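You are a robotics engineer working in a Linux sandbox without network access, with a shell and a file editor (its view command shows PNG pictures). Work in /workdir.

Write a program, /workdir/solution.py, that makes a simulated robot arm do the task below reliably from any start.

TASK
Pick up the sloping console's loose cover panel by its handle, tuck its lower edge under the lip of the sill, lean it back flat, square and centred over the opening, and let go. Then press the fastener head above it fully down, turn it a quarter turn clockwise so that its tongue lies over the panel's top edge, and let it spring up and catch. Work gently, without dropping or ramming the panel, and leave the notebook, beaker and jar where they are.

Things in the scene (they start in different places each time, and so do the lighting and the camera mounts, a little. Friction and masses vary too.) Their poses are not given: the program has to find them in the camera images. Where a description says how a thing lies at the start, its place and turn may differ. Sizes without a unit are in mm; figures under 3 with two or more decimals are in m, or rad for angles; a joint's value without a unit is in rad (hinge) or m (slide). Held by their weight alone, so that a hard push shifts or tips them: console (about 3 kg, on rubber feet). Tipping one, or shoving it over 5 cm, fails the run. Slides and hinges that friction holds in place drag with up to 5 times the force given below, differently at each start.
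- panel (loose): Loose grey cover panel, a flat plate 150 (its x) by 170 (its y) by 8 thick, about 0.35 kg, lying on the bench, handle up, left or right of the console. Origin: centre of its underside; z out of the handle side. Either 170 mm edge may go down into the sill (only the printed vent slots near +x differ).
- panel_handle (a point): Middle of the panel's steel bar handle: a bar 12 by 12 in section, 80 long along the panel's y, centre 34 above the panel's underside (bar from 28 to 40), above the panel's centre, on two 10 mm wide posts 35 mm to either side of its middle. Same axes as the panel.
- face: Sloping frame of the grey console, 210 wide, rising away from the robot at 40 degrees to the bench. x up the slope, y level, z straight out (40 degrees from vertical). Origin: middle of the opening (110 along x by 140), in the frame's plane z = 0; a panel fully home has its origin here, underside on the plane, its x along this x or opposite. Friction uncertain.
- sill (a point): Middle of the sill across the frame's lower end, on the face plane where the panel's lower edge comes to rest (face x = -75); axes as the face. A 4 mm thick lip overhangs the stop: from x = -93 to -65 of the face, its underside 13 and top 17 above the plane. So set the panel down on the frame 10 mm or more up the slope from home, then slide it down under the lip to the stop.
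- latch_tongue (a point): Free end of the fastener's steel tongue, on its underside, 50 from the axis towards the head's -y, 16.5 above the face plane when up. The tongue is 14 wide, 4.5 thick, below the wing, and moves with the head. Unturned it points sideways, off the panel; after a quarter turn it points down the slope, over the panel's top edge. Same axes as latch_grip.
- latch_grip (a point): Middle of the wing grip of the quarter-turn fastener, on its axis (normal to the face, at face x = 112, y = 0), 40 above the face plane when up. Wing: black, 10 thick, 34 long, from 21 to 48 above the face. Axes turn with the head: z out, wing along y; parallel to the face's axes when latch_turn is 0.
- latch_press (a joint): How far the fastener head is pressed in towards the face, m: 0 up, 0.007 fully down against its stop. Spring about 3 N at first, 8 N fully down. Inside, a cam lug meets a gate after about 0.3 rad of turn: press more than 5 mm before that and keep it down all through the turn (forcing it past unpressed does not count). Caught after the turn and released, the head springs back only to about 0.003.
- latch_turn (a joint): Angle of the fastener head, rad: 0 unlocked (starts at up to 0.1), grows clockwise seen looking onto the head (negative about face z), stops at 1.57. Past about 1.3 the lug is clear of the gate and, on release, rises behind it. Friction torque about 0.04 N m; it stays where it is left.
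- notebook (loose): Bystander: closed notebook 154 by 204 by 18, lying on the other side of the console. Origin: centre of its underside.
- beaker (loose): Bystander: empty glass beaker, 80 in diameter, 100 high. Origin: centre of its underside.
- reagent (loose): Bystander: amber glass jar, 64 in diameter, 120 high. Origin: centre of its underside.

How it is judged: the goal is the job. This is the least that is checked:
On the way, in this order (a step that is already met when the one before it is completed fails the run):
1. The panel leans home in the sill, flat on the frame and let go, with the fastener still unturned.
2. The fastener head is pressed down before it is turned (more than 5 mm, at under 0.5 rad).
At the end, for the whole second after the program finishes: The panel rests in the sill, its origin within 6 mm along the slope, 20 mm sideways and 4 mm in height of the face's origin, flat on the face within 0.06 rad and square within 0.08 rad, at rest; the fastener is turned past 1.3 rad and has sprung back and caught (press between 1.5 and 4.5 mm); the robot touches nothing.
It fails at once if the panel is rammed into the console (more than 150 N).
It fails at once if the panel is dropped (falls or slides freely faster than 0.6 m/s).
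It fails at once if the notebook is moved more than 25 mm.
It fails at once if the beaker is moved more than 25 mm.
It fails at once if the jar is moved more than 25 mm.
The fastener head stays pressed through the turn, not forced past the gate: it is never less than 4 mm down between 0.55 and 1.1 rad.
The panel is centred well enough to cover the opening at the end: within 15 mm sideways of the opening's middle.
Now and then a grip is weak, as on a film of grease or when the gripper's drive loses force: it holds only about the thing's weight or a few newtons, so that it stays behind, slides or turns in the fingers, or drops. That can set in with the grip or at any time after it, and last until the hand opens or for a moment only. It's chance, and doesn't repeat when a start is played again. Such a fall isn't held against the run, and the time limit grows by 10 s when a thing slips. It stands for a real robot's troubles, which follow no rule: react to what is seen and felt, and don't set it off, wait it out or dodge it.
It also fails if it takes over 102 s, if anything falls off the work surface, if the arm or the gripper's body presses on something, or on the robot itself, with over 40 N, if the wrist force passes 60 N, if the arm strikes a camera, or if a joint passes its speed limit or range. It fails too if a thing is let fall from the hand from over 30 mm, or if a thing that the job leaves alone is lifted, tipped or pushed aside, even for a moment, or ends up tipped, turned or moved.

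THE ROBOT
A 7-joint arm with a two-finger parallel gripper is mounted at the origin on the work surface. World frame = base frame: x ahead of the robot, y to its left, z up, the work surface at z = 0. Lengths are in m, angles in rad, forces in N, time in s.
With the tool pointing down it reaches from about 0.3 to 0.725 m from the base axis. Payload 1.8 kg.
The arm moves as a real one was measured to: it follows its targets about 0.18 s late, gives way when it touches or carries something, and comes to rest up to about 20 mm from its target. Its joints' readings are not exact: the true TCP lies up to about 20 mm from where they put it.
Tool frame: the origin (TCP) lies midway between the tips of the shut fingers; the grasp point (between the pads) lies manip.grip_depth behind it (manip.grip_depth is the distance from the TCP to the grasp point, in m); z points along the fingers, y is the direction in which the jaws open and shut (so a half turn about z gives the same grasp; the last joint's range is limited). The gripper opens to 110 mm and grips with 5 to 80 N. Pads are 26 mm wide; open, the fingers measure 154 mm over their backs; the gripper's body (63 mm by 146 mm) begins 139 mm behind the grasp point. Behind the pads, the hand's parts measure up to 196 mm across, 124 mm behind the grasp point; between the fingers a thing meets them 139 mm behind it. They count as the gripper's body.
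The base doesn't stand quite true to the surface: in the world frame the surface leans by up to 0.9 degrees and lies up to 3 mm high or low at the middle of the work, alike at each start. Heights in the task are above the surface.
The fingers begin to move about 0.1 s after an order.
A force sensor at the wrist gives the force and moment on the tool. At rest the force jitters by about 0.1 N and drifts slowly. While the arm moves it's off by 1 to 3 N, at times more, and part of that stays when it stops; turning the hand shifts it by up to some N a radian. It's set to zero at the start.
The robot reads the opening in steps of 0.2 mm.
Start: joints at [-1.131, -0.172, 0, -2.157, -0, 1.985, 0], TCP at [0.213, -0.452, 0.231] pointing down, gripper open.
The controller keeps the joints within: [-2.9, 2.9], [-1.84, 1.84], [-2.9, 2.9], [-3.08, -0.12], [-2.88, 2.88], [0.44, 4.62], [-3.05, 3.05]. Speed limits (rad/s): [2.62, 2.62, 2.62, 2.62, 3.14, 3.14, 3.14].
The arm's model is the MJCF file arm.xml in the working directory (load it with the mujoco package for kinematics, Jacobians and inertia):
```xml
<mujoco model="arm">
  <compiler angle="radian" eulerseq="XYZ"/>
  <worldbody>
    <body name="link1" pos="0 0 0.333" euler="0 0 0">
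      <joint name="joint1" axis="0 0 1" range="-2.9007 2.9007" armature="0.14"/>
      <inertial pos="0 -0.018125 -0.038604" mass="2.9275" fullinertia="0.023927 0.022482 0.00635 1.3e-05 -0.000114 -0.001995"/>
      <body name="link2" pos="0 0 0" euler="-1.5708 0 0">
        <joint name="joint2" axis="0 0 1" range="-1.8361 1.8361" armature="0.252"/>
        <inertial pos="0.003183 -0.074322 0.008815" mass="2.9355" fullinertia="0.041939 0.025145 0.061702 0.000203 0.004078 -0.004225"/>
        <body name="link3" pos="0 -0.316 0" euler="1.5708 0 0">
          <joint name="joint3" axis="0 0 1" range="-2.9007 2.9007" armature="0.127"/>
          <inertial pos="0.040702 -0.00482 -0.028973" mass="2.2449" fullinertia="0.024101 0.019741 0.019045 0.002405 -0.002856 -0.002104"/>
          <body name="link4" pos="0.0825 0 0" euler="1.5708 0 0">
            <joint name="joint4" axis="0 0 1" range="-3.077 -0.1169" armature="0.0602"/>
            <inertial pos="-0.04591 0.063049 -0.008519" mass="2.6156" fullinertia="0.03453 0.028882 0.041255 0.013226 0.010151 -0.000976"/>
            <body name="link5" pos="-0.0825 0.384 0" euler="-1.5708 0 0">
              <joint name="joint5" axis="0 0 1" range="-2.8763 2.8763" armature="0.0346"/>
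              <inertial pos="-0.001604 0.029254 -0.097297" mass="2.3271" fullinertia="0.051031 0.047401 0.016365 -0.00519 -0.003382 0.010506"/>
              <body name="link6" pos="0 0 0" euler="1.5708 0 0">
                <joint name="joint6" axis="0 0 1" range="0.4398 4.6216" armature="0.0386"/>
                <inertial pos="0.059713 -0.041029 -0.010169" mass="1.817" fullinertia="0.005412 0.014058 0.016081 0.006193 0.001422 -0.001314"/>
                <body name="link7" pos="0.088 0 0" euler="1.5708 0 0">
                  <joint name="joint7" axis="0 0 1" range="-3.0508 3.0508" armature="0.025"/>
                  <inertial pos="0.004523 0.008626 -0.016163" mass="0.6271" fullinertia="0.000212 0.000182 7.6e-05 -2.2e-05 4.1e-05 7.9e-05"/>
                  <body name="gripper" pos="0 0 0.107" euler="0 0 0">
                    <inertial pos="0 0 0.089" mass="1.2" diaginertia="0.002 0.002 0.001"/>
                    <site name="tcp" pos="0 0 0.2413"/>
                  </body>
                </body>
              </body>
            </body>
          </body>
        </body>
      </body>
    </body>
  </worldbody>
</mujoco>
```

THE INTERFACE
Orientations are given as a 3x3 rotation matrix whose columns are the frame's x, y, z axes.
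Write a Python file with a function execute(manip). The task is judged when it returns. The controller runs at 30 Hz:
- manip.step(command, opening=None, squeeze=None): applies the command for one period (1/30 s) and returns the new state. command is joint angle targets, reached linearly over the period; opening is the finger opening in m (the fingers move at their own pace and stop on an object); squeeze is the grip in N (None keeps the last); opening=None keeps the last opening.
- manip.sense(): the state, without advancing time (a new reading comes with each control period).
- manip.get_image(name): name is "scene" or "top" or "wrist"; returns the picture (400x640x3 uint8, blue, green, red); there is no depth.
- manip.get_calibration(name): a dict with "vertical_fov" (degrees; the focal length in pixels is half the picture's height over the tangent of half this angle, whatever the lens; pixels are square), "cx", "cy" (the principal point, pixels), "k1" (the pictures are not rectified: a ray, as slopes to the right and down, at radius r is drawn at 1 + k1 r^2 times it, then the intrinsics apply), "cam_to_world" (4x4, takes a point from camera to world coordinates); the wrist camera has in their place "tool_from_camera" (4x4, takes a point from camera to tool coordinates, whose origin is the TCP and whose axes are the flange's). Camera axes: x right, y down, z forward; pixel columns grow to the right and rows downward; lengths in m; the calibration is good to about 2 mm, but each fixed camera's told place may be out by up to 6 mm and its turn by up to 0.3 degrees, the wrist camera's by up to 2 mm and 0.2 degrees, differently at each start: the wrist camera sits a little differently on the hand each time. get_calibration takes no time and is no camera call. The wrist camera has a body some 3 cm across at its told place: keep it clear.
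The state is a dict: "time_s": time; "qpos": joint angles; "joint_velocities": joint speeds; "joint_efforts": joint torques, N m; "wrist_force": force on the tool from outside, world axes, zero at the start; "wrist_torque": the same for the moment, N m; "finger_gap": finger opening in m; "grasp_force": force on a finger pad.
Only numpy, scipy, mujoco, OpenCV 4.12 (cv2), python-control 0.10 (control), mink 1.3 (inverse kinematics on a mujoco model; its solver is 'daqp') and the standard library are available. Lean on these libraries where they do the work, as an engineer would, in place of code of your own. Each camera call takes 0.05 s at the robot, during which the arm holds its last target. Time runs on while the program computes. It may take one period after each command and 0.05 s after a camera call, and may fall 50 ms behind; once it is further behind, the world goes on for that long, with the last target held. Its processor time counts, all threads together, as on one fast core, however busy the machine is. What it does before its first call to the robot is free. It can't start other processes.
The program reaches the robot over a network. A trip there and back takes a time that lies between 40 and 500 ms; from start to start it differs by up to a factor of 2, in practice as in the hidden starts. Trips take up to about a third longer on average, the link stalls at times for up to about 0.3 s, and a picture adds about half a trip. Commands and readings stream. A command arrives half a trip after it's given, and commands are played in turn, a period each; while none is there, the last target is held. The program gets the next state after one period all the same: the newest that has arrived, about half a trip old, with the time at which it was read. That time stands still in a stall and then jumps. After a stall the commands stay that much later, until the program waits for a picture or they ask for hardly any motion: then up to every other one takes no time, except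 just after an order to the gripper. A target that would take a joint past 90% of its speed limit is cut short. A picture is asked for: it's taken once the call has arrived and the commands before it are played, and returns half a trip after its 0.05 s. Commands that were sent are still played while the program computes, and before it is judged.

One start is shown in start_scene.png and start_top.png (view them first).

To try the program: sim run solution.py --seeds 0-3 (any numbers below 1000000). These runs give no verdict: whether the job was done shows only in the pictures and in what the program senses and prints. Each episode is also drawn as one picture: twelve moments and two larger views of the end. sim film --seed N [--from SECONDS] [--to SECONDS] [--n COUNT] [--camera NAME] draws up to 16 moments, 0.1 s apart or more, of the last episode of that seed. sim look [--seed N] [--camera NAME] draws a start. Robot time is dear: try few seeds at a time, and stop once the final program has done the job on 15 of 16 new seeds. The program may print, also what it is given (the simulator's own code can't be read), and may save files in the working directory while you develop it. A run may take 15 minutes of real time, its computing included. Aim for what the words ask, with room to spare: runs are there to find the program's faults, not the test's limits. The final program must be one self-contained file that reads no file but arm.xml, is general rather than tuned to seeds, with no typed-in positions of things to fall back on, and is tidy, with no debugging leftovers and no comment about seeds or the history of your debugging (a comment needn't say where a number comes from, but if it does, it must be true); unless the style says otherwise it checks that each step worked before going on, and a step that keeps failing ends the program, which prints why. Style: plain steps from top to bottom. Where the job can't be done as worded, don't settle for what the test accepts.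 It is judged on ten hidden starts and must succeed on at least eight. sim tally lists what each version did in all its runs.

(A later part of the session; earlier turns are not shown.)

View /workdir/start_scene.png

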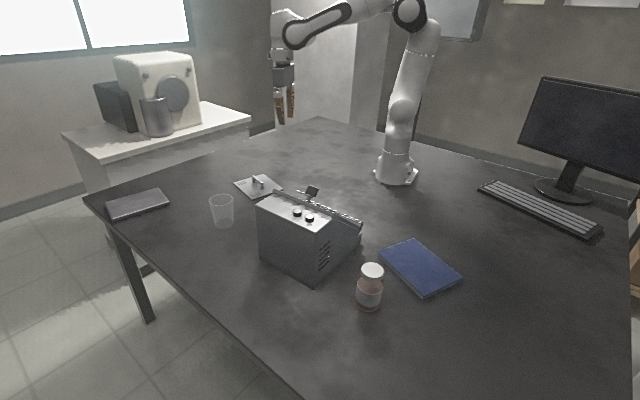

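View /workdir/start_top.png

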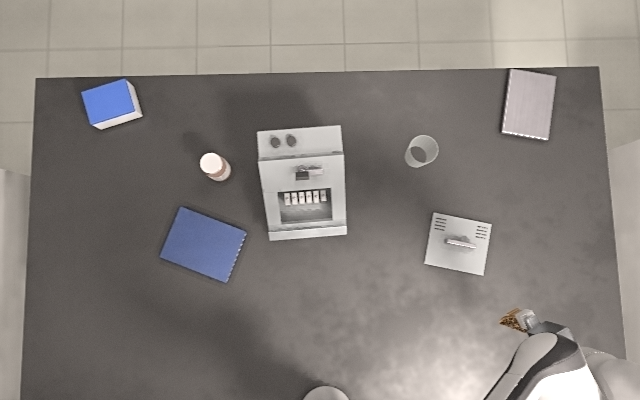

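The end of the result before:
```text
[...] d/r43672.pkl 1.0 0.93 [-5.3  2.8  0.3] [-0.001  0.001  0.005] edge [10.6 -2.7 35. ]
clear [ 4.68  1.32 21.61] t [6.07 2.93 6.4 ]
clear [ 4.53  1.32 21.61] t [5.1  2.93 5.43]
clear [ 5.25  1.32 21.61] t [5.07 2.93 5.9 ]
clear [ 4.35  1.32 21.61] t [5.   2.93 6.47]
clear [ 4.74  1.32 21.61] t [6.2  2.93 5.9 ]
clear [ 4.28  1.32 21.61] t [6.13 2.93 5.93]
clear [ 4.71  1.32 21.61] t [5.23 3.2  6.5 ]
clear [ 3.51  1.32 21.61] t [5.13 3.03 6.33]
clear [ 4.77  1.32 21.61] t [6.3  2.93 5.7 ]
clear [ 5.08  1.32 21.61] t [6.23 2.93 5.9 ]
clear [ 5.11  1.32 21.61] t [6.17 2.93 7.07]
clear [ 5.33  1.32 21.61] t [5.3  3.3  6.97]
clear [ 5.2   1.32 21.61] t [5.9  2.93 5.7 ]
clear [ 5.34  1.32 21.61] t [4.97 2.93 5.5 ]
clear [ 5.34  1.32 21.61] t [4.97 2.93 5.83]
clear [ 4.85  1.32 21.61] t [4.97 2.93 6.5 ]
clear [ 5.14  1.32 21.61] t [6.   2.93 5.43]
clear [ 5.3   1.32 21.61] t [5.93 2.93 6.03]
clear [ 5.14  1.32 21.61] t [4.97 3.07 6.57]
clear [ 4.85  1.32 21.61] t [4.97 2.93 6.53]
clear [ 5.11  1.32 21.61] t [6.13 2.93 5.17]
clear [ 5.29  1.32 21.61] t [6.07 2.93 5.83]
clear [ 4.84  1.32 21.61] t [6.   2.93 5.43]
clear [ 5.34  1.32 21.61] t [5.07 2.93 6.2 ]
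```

```bash
cd /workdir; sed -n '1,125p' solution.py; echo ......; sed -n '/^def best_of/,/^# ------.*arm/p' solution.py; awk 'length>125{print FILENAME": "FNR": "length}' solution.py; python3 -m pyflakes solution.py
```

```bash
cd /workdir; cat part2.py
```

```text
"""Fit the console's cover panel and lock it with the quarter-turn fastener.

The top camera finds console and panel roughly. The wrist camera then measures them in the frame
that the joint readings give, so that the readings' errors drop out. The arm is soft: contacts are
made by leaning on things with a set force, and checked by force, travel and pictures.
"""
from collections import deque
from itertools import product

import cv2
import mink
import mujoco
import numpy as np
from scipy.interpolate import make_interp_spline
from scipy.spatial.transform import Rotation, Slerp

cv2.setNumThreads(1)


class Trouble(Exception):
    """A step did not work out."""


# ---------------------------------------------------------------- geometry

def pose(x=0.0, y=0.0, z=0.0, turn=(0.0, 0.0, 0.0)):
    T = np.eye(4)
    T[:3, :3] = Rotation.from_rotvec(turn).as_matrix()
    T[:3, 3] = x, y, z
    return T


def spin(angle):
    return pose(turn=(0, 0, angle))


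def slope(angle):
    """Raises the frame's +x end."""
    return pose(turn=(0, -angle, 0))


def apply(T, points):
    return np.asarray(points) @ T[:3, :3].T + T[:3, 3]


def between(A, B):
    """Shift and rotation vector from A to B, in A's axes."""
    D = inv(A) @ B
    return D[:3, 3], Rotation.from_matrix(D[:3, :3]).as_rotvec()


def box(xs, ys, zs):
    return np.array(list(product(xs, ys, zs)))


inv = np.linalg.inv
norm = np.linalg.norm

FACE = pose(z=0.124) @ slope(np.radians(40))    # the face in the console's level frame on the bench
LATCH = pose(x=0.112)                           # the fastener's axis in the face
SILL_X = -0.075
HANDLE_Z = 0.034
BAR = pose(z=HANDLE_Z)                          # the handle's bar in the panel
SHOULDER_Z = 0.021                              # top of the fastener's hub and tongue, when up
TRAVEL = 0.007                                  # of the fastener's head
HAND = np.array([[0, 1, 0, 0], [1, 0, 0, 0], [0, 0, -1, 0], [0, 0, 0, 1.0]])  # fingers down -z, jaws along x


def heading(T):
    return np.arctan2(T[1, 0], T[0, 0])


def levelled(face):
    """The console's level frame on the bench."""
    return pose(*face[:2, 3], face[2, 3] - FACE[2, 3]) @ spin(heading(face))


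def tucked(face, up_slope, height, lean):
    """The panel with its lower edge so far up the slope from home and so far above the face."""
    return face @ pose(SILL_X + up_slope, 0, height) @ slope(lean) @ pose(x=-SILL_X)


def on_console(face, panel):
    return panel[2, 3] > face[2, 3] - 0.045


def lower_edge(face, panel):
    """The middle of the panel's lower edge, from where it lies at home, in the face's axes."""
    return apply(inv(face) @ panel, (SILL_X, 0, 0)) - (SILL_X, 0, 0)


# ---------------------------------------------------------------- outlines

def line(a, b, dark, signed=True, step=6):
    """Samples of an edge from a to b (mm): point, direction, way to the darker side, whether that is known."""
    a, b = np.array(a, float), np.array(b, float)
    n = max(2, round(norm(b - a) / step))
    points = a + (b - a) * ((np.arange(n) + 0.5) / n)[:, None]
    return np.c_[points / 1000, np.tile([*(b - a) / norm(b - a), *dark, signed], (n, 1))]


def rectangle(x0, x1, y0, y1, z, dark_outside, signed=True, step=6):
    s = 1 if dark_outside else -1
    return np.vstack([line((x0, y0, z), (x0, y1, z), (-s, 0, 0), signed, step),
                      line((x1, y0, z), (x1, y1, z), (s, 0, 0), signed, step),
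                      line((x0, y0, z), (x1, y0, z), (0, -s, 0), signed, step),
                      line((x0, y1, z), (x1, y1, z), (0, s, 0), signed, step)])


def moved(T, edges):
    R = T[:3, :3].T
    return np.c_[apply(T, edges[:, :3]), edges[:, 3:6] @ R, edges[:, 6:9] @ R, edges[:, 9]]


PLATE_EDGES = rectangle(-75, 75, -85, 85, 8, True, signed=False)
VENT_EDGES = np.vstack([rectangle(x - 2, x + 2, y - 15, y + 15, 8, False, step=5)
                        for x in (30, 40, 50, 60) for y in (-60, 60)])
PANEL_EDGES = [np.vstack([PLATE_EDGES, moved(spin(a), VENT_EDGES)]) for a in (0, np.pi)]   # either way round
PLATE_BOX = box((-0.075, 0.075), (-0.085, 0.085), (0, 0.008))
LIP_BOX = box((-0.093, -0.065), (-0.105, 0.105), (0.013, 0.017))
WING_BOX = box((-0.005, 0.005), (-0.017, 0.017), (0.021, 0.048))
CONSOLE_BOX = np.vstack([box((-0.08, 0.187), (-0.1, 0.1), (0, 0.07)), box((0.1, 0.187), (-0.1, 0.1), [0.2])])
TONGUE_EDGES = np.vstack([line((-7, -50, 19), (7, -50, 19), (0, -1, 0), False, 2),
                          *[line((7 * s, -22, 19), (7 * s, -50, 19), (s, 0, 0), False, 2) for s in (-1, 1)]])
# The opening's upper edge and the frame's top edge are as measured in wrist pictures.
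......
def best_of(fits):
    return max(fits, key=lambda f: f[1])


# Doubts: how far off a guess may be, along and about its own axes.
FREE = (0.02, 0.02, 0.02, 0.05, 0.05, 0.1)
ON_BENCH = (0.02, 0.02, 0.002, 0.01, 0.01, 0.1)
LYING = (0.02, 0.02, 0.005, 0.02, 0.02, 0.1)
ON_FACE = (0.02, 0.02, 0.0004, 0.004, 0.004, 0.1)
IN_HAND = (0.0005, 0.005, 0.001, 0.03, 0.1, 0.004)     # about the handle's bar
SAME_PLANE = (0.006, 0.006, 0.0007, 0.004, 0.004, 0.02)
SEEN_BEFORE = (0.006, 0.006, 0.003, 0.008, 0.008, 0.02)


def find_on_bench(view, edges, turns):
    """Searches all of the bench within the arm's reach for an outline."""
    shifts = grid(np.eye(4), np.arange(0.2, 0.8, 0.01), span(0.6, 0.01))
    shifts = shifts[(norm(shifts, axis=1) > 0.25) & (norm(shifts, axis=1) < 0.78)]
    middle = shifts.mean(0)
    poses = [pose(*middle) @ spin(a) for a in turns]
    return best_of(view.fit(edges, T, ON_BENCH) for T in view.search(edges[::len(edges) // 32], poses, shifts - middle, 2, 10))


def track(view, edges, guess, reach, doubt=FREE, in_front=(), depths=(0.0,)):
    """Measures a thing that lies within reach of the guess."""
    part = edges[view.draw(guess, edges, view.cover(in_front))[2]]
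    if len(part) < 12:
        return guess, 0.0
    shifts = grid(guess, span(reach, 0.003), span(reach, 0.003), depths)
    starts = view.search(part[::1 + len(part) // 90], [guess @ spin(a) for a in span(3 * reach, 0.03)], shifts, 2, 3)
    return best_of(view.fit(edges, T, doubt, in_front, (8, 6, 4, 3, 2, 2)) for T in starts)


def track_panel(view, *args, **options):
    """As track, with the vents at whichever end suits the picture."""
    return best_of(track(view, edges, *args, **options) for edges in PANEL_EDGES)


def track_face(view, face):
    """Measures the face again, by what shows of it around the panel at home."""
    return track(view, FACE_EDGES, face, 0.009, SEEN_BEFORE, [(face, box((-0.056, 0.08), (-0.09, 0.09), (0, 0.008)))])


def track_sill(view, face, panel):
    """Measures the face by lip and sides past a panel held over it; from there its top edge merges with the console's."""
    return track(view, FACE_EDGES[FACE_EDGES[:, 0] < 0.14], face, 0.009, SAME_PLANE, [(panel, PLATE_BOX * 1.03)])


def track_held(view, guess):
    """Measures the panel in the fingers, where it can roll about its bar or, if the picture is clear on that, slide."""
    fits = []
    for edges, slid in product(PANEL_EDGES, (0.0, 0.006, 0.012)):
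        edges = moved(inv(BAR), edges)
        starts = [guess @ BAR @ pose(z=-slid) @ slope(-roll) for roll in np.arange(-0.05, 0.32, 0.05)]
        for start in view.search(edges, starts, grid(guess, [0.0], span(0.006, 0.002)), 1, 2):
            bar, match = view.fit(edges, start, IN_HAND)
            fits.append((bar @ inv(BAR), match - 5 * slid))
    return best_of(fits)


def on_frame(face, panel):
    """Whether the panel lies flat on the face's frame."""
    return on_console(face, panel) and lower_edge(face, panel)[2] < 0.006 and panel[:3, 2] @ face[:3, 2] > 0.996


def track_lying(view, face, guess, reach):
    """Measures the panel, from close by, where it lies."""
    if on_frame(face, guess):
        return track_panel(view, guess, reach, ON_FACE, [(face, LIP_BOX)])
    return track_panel(view, guess, reach, LYING)


def find_fallen(view, face, near, reach):
    """Searches for the panel flat on the bench around a point, and wherever it can rest on the console."""
    console = levelled(face)
    flat = pose(*near[:2], console[2, 3]) @ spin(heading(face))
    against_lip = [console @ pose(-0.082 - 0.077 / np.tan(a)) @ slope(a) @ pose(x=-SILL_X) for a in (0.56, 0.7, 0.85)]
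    on_foot = console @ pose(-0.222) @ slope(0.26) @ pose(x=-SILL_X)
    on_lip = [face @ pose(x, 0, z) @ slope(-a) for x, z, a in ((-0.005, 0.01, 0.125), (-0.03, 0.011, 0.15), (-0.055, 0.015, 0.19))]
    reaches = (10, 8, 6, 4, 3, 2, 2)
    fits = []
    for edges in PANEL_EDGES:
        def near_console(T):
            return view.search(edges[::3], [T @ spin(a) for a in span(0.28, 0.07)], grid(T, span(0.024, 0.006), span(0.06, 0.006)), 3, 2)

        starts = view.search(edges[::3], [flat @ spin(a) for a in span(0.98, 0.07)], grid(flat, span(reach, 0.007), span(reach, 0.007)), 3, 4)
        starts += [start for T in (*against_lip, on_foot, *on_lip) for start in near_console(T)]
        fits += [view.fit(edges, T, LYING, reaches=reaches) for T in starts]
        for T in near_console(face):
            panel, match = view.fit(edges, T, ON_FACE, [(face, LIP_BOX)], reaches)
            fits.append((panel, match + 0.03))      # with fewer freedoms, a like match says more
    return best_of(fits)


def head_turn(view, face):
    """The fastener's turn, from the black wing's silhouette and the tongue, and how well that fits."""
    fits = []
    for angle in np.arange(0, 1.65, 0.1):
        head = face @ LATCH @ spin(-angle)
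        rim = 1000 * WING_BOX[cv2.convexHull(np.float32(view.project(head, WING_BOX)), returnPoints=False).ravel()]
        inwards = rim.mean(0) - (rim + np.roll(rim, 1, 0)) / 2
        wing = [line(a, b, d / norm(d), step=2) for a, b, d in zip(rim, np.roll(rim, 1, 0), inwards)]
        head, match = view.fit(np.vstack([*wing, TONGUE_EDGES]), head, (0.002, 0.002, 0.003, 0.005, 0.005, 0.1), reaches=(4, 3, 2, 2))
        fits.append((-between(face, head)[1][2], match))
    return best_of(fits)


# ---------------------------------------------------------------- arm
solution.py: 289: 127
solution.py: 347: 131
solution.py: 352: 137
solution.py: 354: 142
solution.py: 371: 134
```

```text


# ---------------------------------------------------------------- arm

RATE = 30
UP = np.array([0, 0, 1.0])


def ease(seconds):
    """Progress from 0 to 1 at each control period, with soft ends."""
    t = np.linspace(0, seconds, max(2, round(seconds * RATE)) + 2)[1:-1]
    speed = np.sin(np.pi / 2 * np.minimum(np.minimum(t, seconds - t) / min(0.7, seconds / 2), 1)) ** 2
    return np.cumsum(speed) / speed.sum()


class Robot:
    """Moves the soft arm: offsets its joint targets by what friction, weight and a wanted push need."""

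    JOINT_STIFFNESS = np.diag([40, 30, 50, 25, 35, 25, 10.0])
    FLANGE_STIFFNESS = np.diag([400, 400, 400, 15, 15, 15.0])
    FRICTION = np.array([0.5, 0.7, 0.4, 0.8, 0.62, 0.65, 0.36])
    SAG = 3.0           # N at the flange
    JOINT_SPEED = 1.3   # rad/s

    def __init__(self, manip):
        self.manip = manip
        self.model = mujoco.MjModel.from_xml_path("arm.xml")
        self.config = mink.Configuration(self.model)
        self.reach_task = mink.FrameTask("tcp", "site", 1.0, 0.3, lm_damping=1e-3)
        self.elbow_task = mink.FrameTask("link4", "body", 0.03, 0.0)
        self.limits = [mink.ConfigurationLimit(self.model, min_distance_from_limits=0.07)]
        self.state = manip.sense()
        self.q = np.array(self.state["qpos"])       # where the joints should be
        self.push = np.zeros(3)                     # force the hand should exert, weight carried included
        self.way = np.zeros(7)                      # the way each joint last went, -1 to 1
        self.trim = np.zeros(7)                     # torque learnt from where the arm comes to rest
        self.forces = deque([self.state["wrist_force"]], maxlen=5)
        self.opening = self.squeeze = None
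        self.watch = None                           # called with each reading; may raise Trouble
        self.struck = False
        self.trip = 0.5                             # s over the network and back
        self.hand = HAND                            # the tool's axes in those of a thing it faces

    def forward(self, q):
        self.config.update(q)
        return self.config.get_transform_frame_to_world("tcp", "site").as_matrix()

    def elbow_out(self, q):
        """How far the elbow stands to the left of the upright plane through base and wrist, and that way."""
        self.config.update(q)
        left = np.cross(UP, self.config.data.body("link6").xpos)
        left /= norm(left)
        return left @ self.config.data.body("link4").xpos, left

    def inverse(self, tool, elbow_out, q, rounds):
        self.reach_task.set_target(mink.SE3.from_matrix(tool))
        for _ in range(rounds):
            out, left = self.elbow_out(q)
            elbow = self.config.get_transform_frame_to_world("link4", "body")
            self.elbow_task.set_target(mink.SE3.from_translation((elbow_out - out) * left) @ elbow)
            step = mink.solve_ik(self.config, [self.reach_task, self.elbow_task], 1.0, "daqp", 1e-6, limits=self.limits)
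            q = q + step * min(1.0, 0.2 / (np.abs(step).max() + 1e-9))
        return q

    @property
    def tool(self):
        return self.forward(np.array(self.state["qpos"]))

    @property
    def goal(self):
        return self.forward(self.q)

    @property
    def force(self):
        return np.mean(self.forces, 0)

    def statics(self):
        """The joints' stiffness matrix, and the joint torques for the push and against the sag."""
        self.config.update(self.q)
        data, hand = self.config.data, self.model.body("gripper").id
        flange, tip = np.zeros((6, 7)), np.zeros((3, 7))
        mujoco.mj_jacBody(self.model, data, flange[:3], flange[3:], hand)
        mujoco.mj_jacSite(self.model, data, tip, None, self.model.site("tcp").id)
        stiffness = self.JOINT_STIFFNESS + flange.T @ self.FLANGE_STIFFNESS @ flange
        return stiffness, tip.T @ self.push + flange[2] * self.SAG

    def step(self, q):
        self.way = np.clip(self.way + np.clip((q - self.q) / 0.002, -0.4, 0.4), -1, 1)
        self.q = q
        stiffness, torque = self.statics()
        target = q + np.linalg.solve(stiffness, torque + self.FRICTION * self.way + self.trim)
        self.state = self.manip.step(np.clip(target, *(self.model.jnt_range + (0.02, -0.02)).T), self.opening, self.squeeze)
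        self.forces.append(self.state["wrist_force"])
        if norm(self.force) > 38 and not self.struck:
            self.struck = True
            raise Trouble("the hand has run into something")
        self.struck = self.struck and norm(self.force) > 10
        if self.watch:
            self.watch(self.state)

    def wait(self, seconds):
        for _ in range(round(seconds * RATE)):
            self.step(self.q)

    def rest(self):
        """Waits until the readings show the arm at rest after the last command."""
        self.wait(self.trip + 0.25)
        still = 0
        for _ in range(RATE):
            before = self.state["time_s"]
            self.step(self.q)
            if self.state["time_s"] > before:
                still = still + 1 if np.abs(self.state["joint_velocities"]).max() < 0.015 else 0
            if still >= 3:
                return

    def settle(self, tolerance=0.0015, rounds=3):
        """Trims the free arm until it rests at its goal."""
        self.rest()
        for _ in range(rounds):
            shift, turn = between(self.goal, self.tool)
            if norm(shift) < tolerance and norm(turn) < 8 * tolerance:
                return
            error = self.q - self.state["qpos"]
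            self.way = np.clip(self.way + error / 0.004, -1, 1)
            self.trim = np.clip(self.trim + 0.8 * self.statics()[0] @ error, -2.5 * self.FRICTION, 2.5 * self.FRICTION)
            self.rest()

    def move(self, *goals, seconds, push=None, elbow_out=None):
        """Moves the tool along straight lines through the goals, corners rounded, while the push changes."""
        path = np.array([self.goal, *goals])
        turns = Rotation.from_matrix(path[:, :3, :3])
        lengths = norm(np.diff(path[:, :3, 3], axis=0), axis=1) + 0.12 * (turns[:-1].inv() * turns[1:]).magnitude() + 1e-6
        knots = np.r_[0, np.cumsum(lengths)]
        places, slerp = make_interp_spline(knots, path[:, :3, 3], k=1), Slerp(knots, turns)
        elbow, joints = self.elbow_out(self.q)[0], [self.q]
        elbow = (elbow, elbow if elbow_out is None else elbow_out)
        for s in np.linspace(0, knots[-1], 3 + int(knots[-1] / 0.008))[1:]:
            near = np.clip(s + np.linspace(-1, 1, 9) * min(0.04, s, knots[-1] - s), 0, knots[-1])
            tool = pose(*places(near).mean(0), slerp(near).mean().as_rotvec())
            joints.append(self.inverse(tool, np.interp(s, (0, 0.2), elbow), joints[-1], 3))
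        shift, turn = between(self.forward(joints[-1]), goals[-1])
        if norm(shift) > 0.004 or norm(turn) > 0.04:
            raise Trouble("a pose is out of the arm's reach")
        self.follow(joints, seconds, push)

    def follow(self, joints, seconds, push=None):
        """Plays a path of joint angles, slowing down where a joint would be too fast."""
        spans = np.maximum(np.abs(np.diff(joints, axis=0)).max(1) / self.JOINT_SPEED, 0.5 * seconds / (len(joints) - 1))
        times = np.r_[0, np.cumsum(spans)]
        path = make_interp_spline(times / times[-1], joints, k=1)
        start, end = self.push, self.push if push is None else push
        for u in ease(max(seconds, times[-1] + min(0.7, times[-1]))):
            self.push = start + (end - start) * u
            self.step(path(u))

    def relax(self, push):
        """Takes the present pose as the goal, so that the arm neither springs back nor on when it is freed."""
        start, end = self.push, push
        q0, q1 = self.q, np.array(self.state["qpos"])
        for u in ease(0.4):
            self.q, self.push, self.way = q0 + (q1 - q0) * u, start + (end - start) * u, self.way * (1 - u)
            self.step(self.q)

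    def jaws(self, opening, squeeze=None):
        """Orders the fingers and waits until they stop."""
        self.opening, self.squeeze = opening, squeeze
        self.wait(self.trip + 0.25)
        for _ in range(15):
            gap = self.state["finger_gap"]
            self.wait(0.13)
            if abs(self.state["finger_gap"] - gap) < 0.0003 and (opening == 0 or gap > opening - 0.003):
                return

    def look(self, name="wrist"):
        image, calibration = self.manip.get_image(name), self.manip.get_calibration(name)
        self.state = self.manip.sense()
        if name != "wrist":
            return View(image, calibration, np.array(calibration["cam_to_world"]))
        view = View(image, calibration, self.tool @ calibration["tool_from_camera"])
        view.hidden = view.cover(hand_bodies(self.tool, self.state["finger_gap"]))
        return view

    def time_link(self):
        """Measures a trip over the network: a picture takes one and a half, plus its 0.05 s."""
        times = []
        for _ in range(3):
            self.manip.get_image("wrist")
            times.append(self.manip.sense()["time_s"])
        self.trip = float(np.clip((np.diff(times).min() - 0.05) / 1.5 * 1.2, 0.05, 0.65))


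# ---------------------------------------------------------------- steps

PANEL_WEIGHT = 3.4 * UP
NO_PUSH = np.zeros(3)
JAWS_OPEN = 0.045
EMPTY = 0.003               # a finger gap below this has nothing in it
FIRM, LIGHT = 50.0, 5.0     # grips
SET_DOWN = 0.017            # up the slope from home: clear of the lip below and of the fastener above
LEAN = 0.10                 # of the panel to the face while its lower edge is tucked in
QUARTER = np.pi / 2
DEPTHS = (-0.014, 0.0, 0.014)


def say(robot, text):
    print(f"{robot.state['time_s']:5.1f} s  {text}")


def see(robot, what, find, least, camera="wrist"):
    """Takes pictures until find makes the thing out."""
    for _ in range(3):
        found, match = find(robot.look(camera))
        if match >= least:
            return found
    raise Trouble(f"cannot make out {what} (match {match:.2f})")


def find_things(robot):
    """The face and the panel, roughly, from above."""
    console = see(robot, "the console", lambda view: find_on_bench(view, CONSOLE_EDGES, span(0.8, 0.08)), 0.55, "top")

    def find_panel(view):
        blue = cv2.subtract(view.image[..., 0], view.image[..., 2]) > 35
        view.hidden = view.cover([(console, CONSOLE_BOX)]) | cv2.dilate(np.uint8(blue), np.ones((7, 7), np.uint8))
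        return find_on_bench(view, PLATE_EDGES, span(1.55, 0.1))

    return console @ FACE, see(robot, "the panel", find_panel, 0.5, "top")


def overview(robot, face):
    """The hand's pose from which its camera sees all of the face past the fingers."""
    return face @ pose(0.06, 0, 0.10) @ robot.hand @ pose(x=-0.02)


def measure_face(robot, face):
    """Brings the hand before the face and measures that.

    Pointing at the face with the elbow upright puts shoulder and wrist close to a singularity, so the
    arm stretches, swings its elbow out to one side and holds the hand the way round that suits that side.
    """
    side = 1 if np.cross(apply(face, (0, 0, 0.37)), face[:3, 0])[2] > 0 else -1
    robot.hand = spin(np.pi) @ HAND if side > 0 else HAND
    robot.opening = 0.07
    base = 0.6 * robot.q[0]
    robot.follow([robot.q, [base, 0.3, 0, -1.6, 0, 1.9, base + side * QUARTER]], 1.5)
    robot.move(overview(robot, face), seconds=3.0, elbow_out=0.15 * side)
    robot.rest()
    return see(robot, "the console's face", lambda view: track(view, FACE_EDGES, face, 0.04, depths=DEPTHS), 0.65)


def facing(face, panel):
    """The panel's frame, turned half round if need be so that its x points the way of the face's."""
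    return panel if panel[:3, 0] @ face[:3, 0] > 0 else panel @ spin(np.pi)


def square_to(robot, face, panel, height):
    """The hand's pose with its tips at a height over the panel. Low down, the arm cannot lean far."""
    excess = 0.0 if on_console(face, panel) else max(0.0, np.arcsin(panel[2, 0]) - 0.5)
    return panel @ BAR @ slope(-excess) @ pose(z=height - HANDLE_Z) @ robot.hand


def find_panel_close(robot, face, panel):
    """Goes over the panel's rough place and measures it."""
    panel = facing(face, panel)
    above = square_to(robot, face, panel, 0.13)
    robot.opening = JAWS_OPEN
    robot.move(pose(z=0.07) @ above, above, seconds=2.5)
    robot.rest()
    return see(robot, "the panel", lambda view: track_panel(view, panel, 0.04, depths=DEPTHS), 0.6)


def grip_handle(robot, face, panel):
    """Homes in on the handle and shuts the fingers on it. Returns the panel's pose in the hand."""
    robot.opening = JAWS_OPEN
    robot.move(square_to(robot, face, panel, 0.058), seconds=1.2)
    robot.settle(0.003, 1)
    near = see(robot, "the panel", lambda view: track_lying(view, face, panel, 0.018), 0.65)
    robot.move(square_to(robot, face, near, HANDLE_Z - robot.manip.grip_depth + 0.001), seconds=1.0)
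    robot.settle(0.002, 2)
    if norm(between(robot.goal, robot.tool)[0]) > 0.007:
        raise Trouble("the fingers do not get down beside the handle")
    robot.jaws(0.0, FIRM)
    if not EMPTY < robot.state["finger_gap"] < 0.017:
        raise Trouble("the fingers did not shut on the handle")
    held = squared(robot, inv(robot.tool) @ near)
    held[1, 3] = 0
    return held


def squared(robot, held):
    """The same hold with the bar flat against the pads."""
    bar = robot.hand @ held @ BAR
    return inv(robot.hand) @ pose(*bar[:3, 3], (np.arcsin(bar[2, 1]), 0, 0)) @ inv(BAR)


def watch_panel(state):
    if state["finger_gap"] < EMPTY:
        raise Trouble("the panel has slipped out of the fingers")


def watch_grip(state):
    watch_panel(state)
    if state["grasp_force"] < 0.3 * FIRM:
        raise Trouble("the grip has gone weak")


def check_hold(robot, held):
    """Makes sure that the panel hangs in the fingers as it did. Returns its pose in the hand."""
    robot.rest()
    panel = see(robot, "the panel in the hand", lambda view: track_held(view, robot.tool @ held), 0.65)
    now = inv(robot.tool) @ panel
    shift, turn = between(held @ BAR, now @ BAR)
    if shift[2] < -0.004 or norm(shift) > 0.007 or norm(turn) > 0.1:
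        raise Trouble("the panel has moved in the fingers")
    return now


def hover(face):
    """Where the panel is looked at before it is set down."""
    return tucked(face, 0.012, 0.03, LEAN)


def carry(robot, face, held):
    """Lifts the panel, takes it low round to the console's front and from there over the sill."""
    console = levelled(face)
    robot.watch = watch_grip
    robot.move(robot.goal @ pose(z=-0.04), seconds=1.0, push=PANEL_WEIGHT)
    held = check_hold(robot, held)
    lifted = robot.goal @ held
    x, y, _ = apply(inv(console), lifted[:3, 3])
    way = [console @ pose(-0.215, 0, 0.045)]
    if x > -0.21 and abs(y) > 0.12:
        way.insert(0, pose(*console[:3, :3] @ (-0.21 - x, 0.02 * np.sign(y), 0)) @ lifted)
    robot.move(*[T @ inv(held) for T in way], seconds=1.0 + 6.0 * abs(y))
    held = check_hold(robot, held)
    robot.watch = watch_panel
    way = [console @ pose(-0.125, 0, 0.115) @ slope(0.5), hover(face)]
    robot.move(*[T @ inv(held) for T in way], seconds=2.0)
    return held


def back_off(robot, face, held):
    """Lifts the panel straight off the console and holds it over where it is set down."""
    lifted = pose(*0.03 * face[:3, 2]) @ robot.tool
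    robot.move(lifted, hover(face) @ inv(held), seconds=1.8, push=PANEL_WEIGHT)


def set_down(robot, face, held):
    """Sets the lower edge down on the frame above the lip. Returns face and hold as last measured."""
    # An edge that lands too high is on the lip, unless it does so again: then the panel has slid in the fingers.
    for highest in (0.006, 0.012, 0.012):
        robot.settle(0.003, 1)
        view = robot.look()
        panel, match = track_held(view, robot.tool @ squared(robot, held))
        if match > 0.65:
            held = inv(robot.tool) @ panel
        found, match = track_sill(view, face, robot.tool @ held)
        if match > 0.5:
            face = found
        out = face[:3, 2]
        roll = between(squared(robot, held), held)[1][1]
        lean = np.clip(0.25 - roll, 0.0, LEAN)
        robot.move(tucked(face, SET_DOWN, 0.024, lean) @ inv(held), seconds=0.7)
        robot.settle()
        free = robot.force
        for depth, seconds in ((0.003, 1.2), (0.008, 0.5), (0.014, 0.5), (0.02, 0.5)):
            robot.move(tucked(face, SET_DOWN, -depth, lean) @ inv(held), seconds=seconds, push=PANEL_WEIGHT - 1.0 * out)
            robot.rest()
            borne = (robot.force - free) @ out
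            if borne > 1.5:
                break
        height = lower_edge(face, robot.tool @ held)[2]
        if height < highest and borne > 1.5:
            return face, held
        say(robot, f"the lower edge is not on the frame ({1000 * height:.0f} mm up, {borne:.1f} N)")
        back_off(robot, face, held)
    raise Trouble("the panel's lower edge does not come down on the frame")


def slide_home(robot, face, held):
    """Slides the lower edge from where it stands to the stop under the lip, and leans the panel back flat."""
    up_slope, sideways, out = face[:3, :3].T
    panel = robot.tool @ held
    height, lean = lower_edge(face, panel)[2], -between(face, panel)[1][1]
    robot.move(tucked(face, -0.003, height - 0.001, lean) @ inv(held), seconds=1.2)
    robot.move(robot.goal, seconds=0.4, push=PANEL_WEIGHT - 2 * out - 4 * up_slope)
    robot.rest()
    held = squared(robot, held)
    for force in (4, 8):
        centring = np.clip(-500 * lower_edge(face, robot.tool @ held)[1], -4, 4) * sideways
        push = PANEL_WEIGHT - force * (out + up_slope) + centring
        robot.move(tucked(face, -0.003, np.clip(height, -0.005, -0.001), 0) @ inv(held), seconds=1.0, push=push)
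        robot.rest()
        if lower_edge(face, robot.tool @ held)[0] < 0.004:
            return
    say(robot, "the stop is not felt where it should be")


def let_go(robot, rise):
    robot.watch = None
    robot.relax(NO_PUSH)
    robot.jaws(JAWS_OPEN)
    robot.move(robot.goal @ pose(z=-rise), seconds=0.8)


def look_from_fastener(robot, face, turn):
    """Measures the face from above the fastener, with the jaws across a wing at the given turn."""
    robot.opening = 0.07
    robot.move(face @ LATCH @ pose(z=0.075) @ spin(-turn) @ robot.hand, seconds=1.2)
    robot.settle(0.003, 1)
    return see(robot, "the console's face", lambda view: track_face(view, face), 0.5)


def check_home(robot, face, aside):
    panel = see(robot, "the panel at home", lambda view: track_lying(view, face, face, 0.021), 0.65)
    shift, turn = between(face, panel)
    where = f"{1000 * shift[0]:.1f} mm up the slope, {1000 * shift[1]:.1f} mm sideways, turned {turn[2]:.3f} rad"
    if abs(shift[0]) > 0.004 or abs(shift[1]) > aside or abs(turn[2]) > 0.04:
        raise Trouble(f"the panel is not home: {where}")
    say(robot, f"the panel is home: {where}")


def find_panel_again(robot, face, held):
    """Puts down what may still be in the fingers, draws back and finds where the panel has come to lie."""
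    carrying, robot.watch = robot.watch is not None, None
    robot.rest()
    panel = robot.tool @ held
    if carrying and robot.state["finger_gap"] > EMPTY:
        if not on_console(face, panel):
            put_on_bench(robot, face, held)
        elif lower_edge(face, panel)[2] > 0.025:
            raise Trouble("the panel cannot be put down safely here")
    let_go(robot, 0.035)
    console = levelled(face)
    robot.opening = 0.11
    if panel[2, 0] > 0.1:       # it was tilted, so it has stayed on the console or slid off its front
        vantage, near = console @ pose(-0.11, 0, 0.07) @ slope(0.25), apply(console, (-0.27, 0, 0))
    else:
        vantage, near = pose(*panel[:2, 3], console[2, 3]) @ spin(heading(face)), panel[:3, 3]
    for height, reach in ((0.17, 0.13), (0.25, 0.22)):
        robot.move(vantage @ pose(z=height) @ robot.hand, seconds=1.3)
        robot.rest()
        panel, match = find_fallen(robot.look(), face, near, reach)
        if match > 0.8:
            return facing(face, panel)
    raise Trouble("cannot find the panel lying handle up")


def put_on_bench(robot, face, held):
    """Lowers the panel until the bench bears it."""
    free, start = robot.force, robot.goal
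    height = max((robot.tool @ held)[2, 3] - levelled(face)[2, 3], 0.0)
    for drop in (height - 0.008, height + 0.005, height + 0.018):
        robot.move(pose(z=-max(drop, 0.0)) @ start, seconds=0.9)
        robot.rest()
        if (robot.force - free)[2] > 2.0:
            return


def fit_panel(robot, face, panel):
    """Brings the panel home and lets go. Returns the face as seen from above the fastener."""
    for attempt in range(5):
        held = inv(robot.hand)
        try:
            held = grip_handle(robot, face, panel)
            say(robot, "holding the panel")
            robot.watch = watch_panel
            if on_frame(face, panel):
                robot.move(robot.goal, seconds=0.3, push=PANEL_WEIGHT)
                robot.move(tucked(face, 0.005, 0, 0) @ inv(held), seconds=1.2)
                robot.rest()
            else:
                if on_console(face, panel):
                    back_off(robot, face, held)
                else:
                    held = carry(robot, face, held)
                face, held = set_down(robot, face, held)
            slide_home(robot, face, held)
            let_go(robot, 0.055)
            face = look_from_fastener(robot, face, 0.05)
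            check_home(robot, face, 0.009)
            return face
        except Trouble as trouble:
            if attempt == 4:
                raise
            say(robot, trouble)
        panel = find_panel_again(robot, face, held)


def press_and_turn(robot, face, turn):
    """Presses the head to its stop, turns it from the given angle to the end and lets it rise."""
    out = face[:3, 2]
    head = face @ LATCH @ spin(-turn)
    robot.opening = 0.03
    robot.move(head @ pose(z=SHOULDER_Z + 0.004) @ robot.hand, seconds=1.0)
    robot.settle()
    free = robot.force

    def pressing():
        return (robot.force - free) @ out

    def tips():
        return (inv(face) @ robot.tool)[2, 3]

    # Under a light grip the fingertips slide down the wing and press on the hub.
    robot.jaws(0.0, LIGHT)
    if not EMPTY < robot.state["finger_gap"] < 0.0135:
        raise Trouble("the fingers did not shut on the wing")
    robot.move(robot.goal @ pose(z=0.004 + TRAVEL), seconds=1.3, push=-11 * out)
    robot.rest()
    for _ in range(5):
        if pressing() > 12 or tips() < 0.006:
            break
        robot.move(robot.goal @ pose(z=0.002), seconds=0.4, push=robot.push - 1.0 * out)
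        robot.rest()
    if pressing() < 11 or abs(tips() - (SHOULDER_Z - TRAVEL)) > 0.008:
        raise Trouble(f"the head is not at its stop ({pressing():.0f} N, fingertips {1000 * tips():.0f} mm up)")
    robot.jaws(0.0, FIRM)
    bottom = tips()

    def watch_wing(state):
        if not EMPTY < state["finger_gap"] < 0.0135 or tips() < bottom - 0.004:
            raise Trouble("the wing is slipping in the fingers")

    robot.watch = watch_wing
    # The joints' friction helps to hold the head down, so the push can ease while it turns.
    angle = QUARTER + 0.01 - turn
    robot.follow([robot.q, robot.q + np.eye(7)[6] * angle], 0.7 + 1.1 * angle, push=robot.push + 4 * out)
    robot.rest()
    robot.watch = None
    robot.move(robot.tool @ pose(z=-0.005), seconds=1.0, push=NO_PUSH)
    robot.rest()
    say(robot, f"the head is turned and has risen {1000 * (tips() - bottom):.1f} mm")


def lock(robot, face):
    """Works the fastener until it is seen to be turned home."""
    turn = 0.05     # the pads square the wing to this, wherever in its play it starts
    for _ in range(4):
        try:
            press_and_turn(robot, face, turn)
        except Trouble as trouble:
            say(robot, trouble)
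            robot.watch = None
            robot.rest()
        let_go(robot, 0.06)
        robot.opening = 0.07
        robot.move(overview(robot, face), seconds=1.5)
        robot.rest()
        face = see(robot, "the console's face", lambda view: track_face(view, face), 0.5)
        turn = see(robot, "the fastener", lambda view: head_turn(view, face), 0.4)
        say(robot, f"the fastener stands at {turn:.2f} rad")
        if turn > 1.42:
            return face
        turn = max(turn, 0.03)
        face = look_from_fastener(robot, face, turn)
    raise Trouble("the fastener does not turn home")


def execute(manip):
    robot = Robot(manip)
    robot.time_link()
    try:
        face, panel = find_things(robot)
        face = measure_face(robot, face)
        panel = find_panel_close(robot, face, panel)
        face = fit_panel(robot, face, panel)
        face = lock(robot, face)
        check_home(robot, face, 0.012)
        say(robot, "done")
    except Trouble as trouble:
        say(robot, f"giving up: {trouble}")
```

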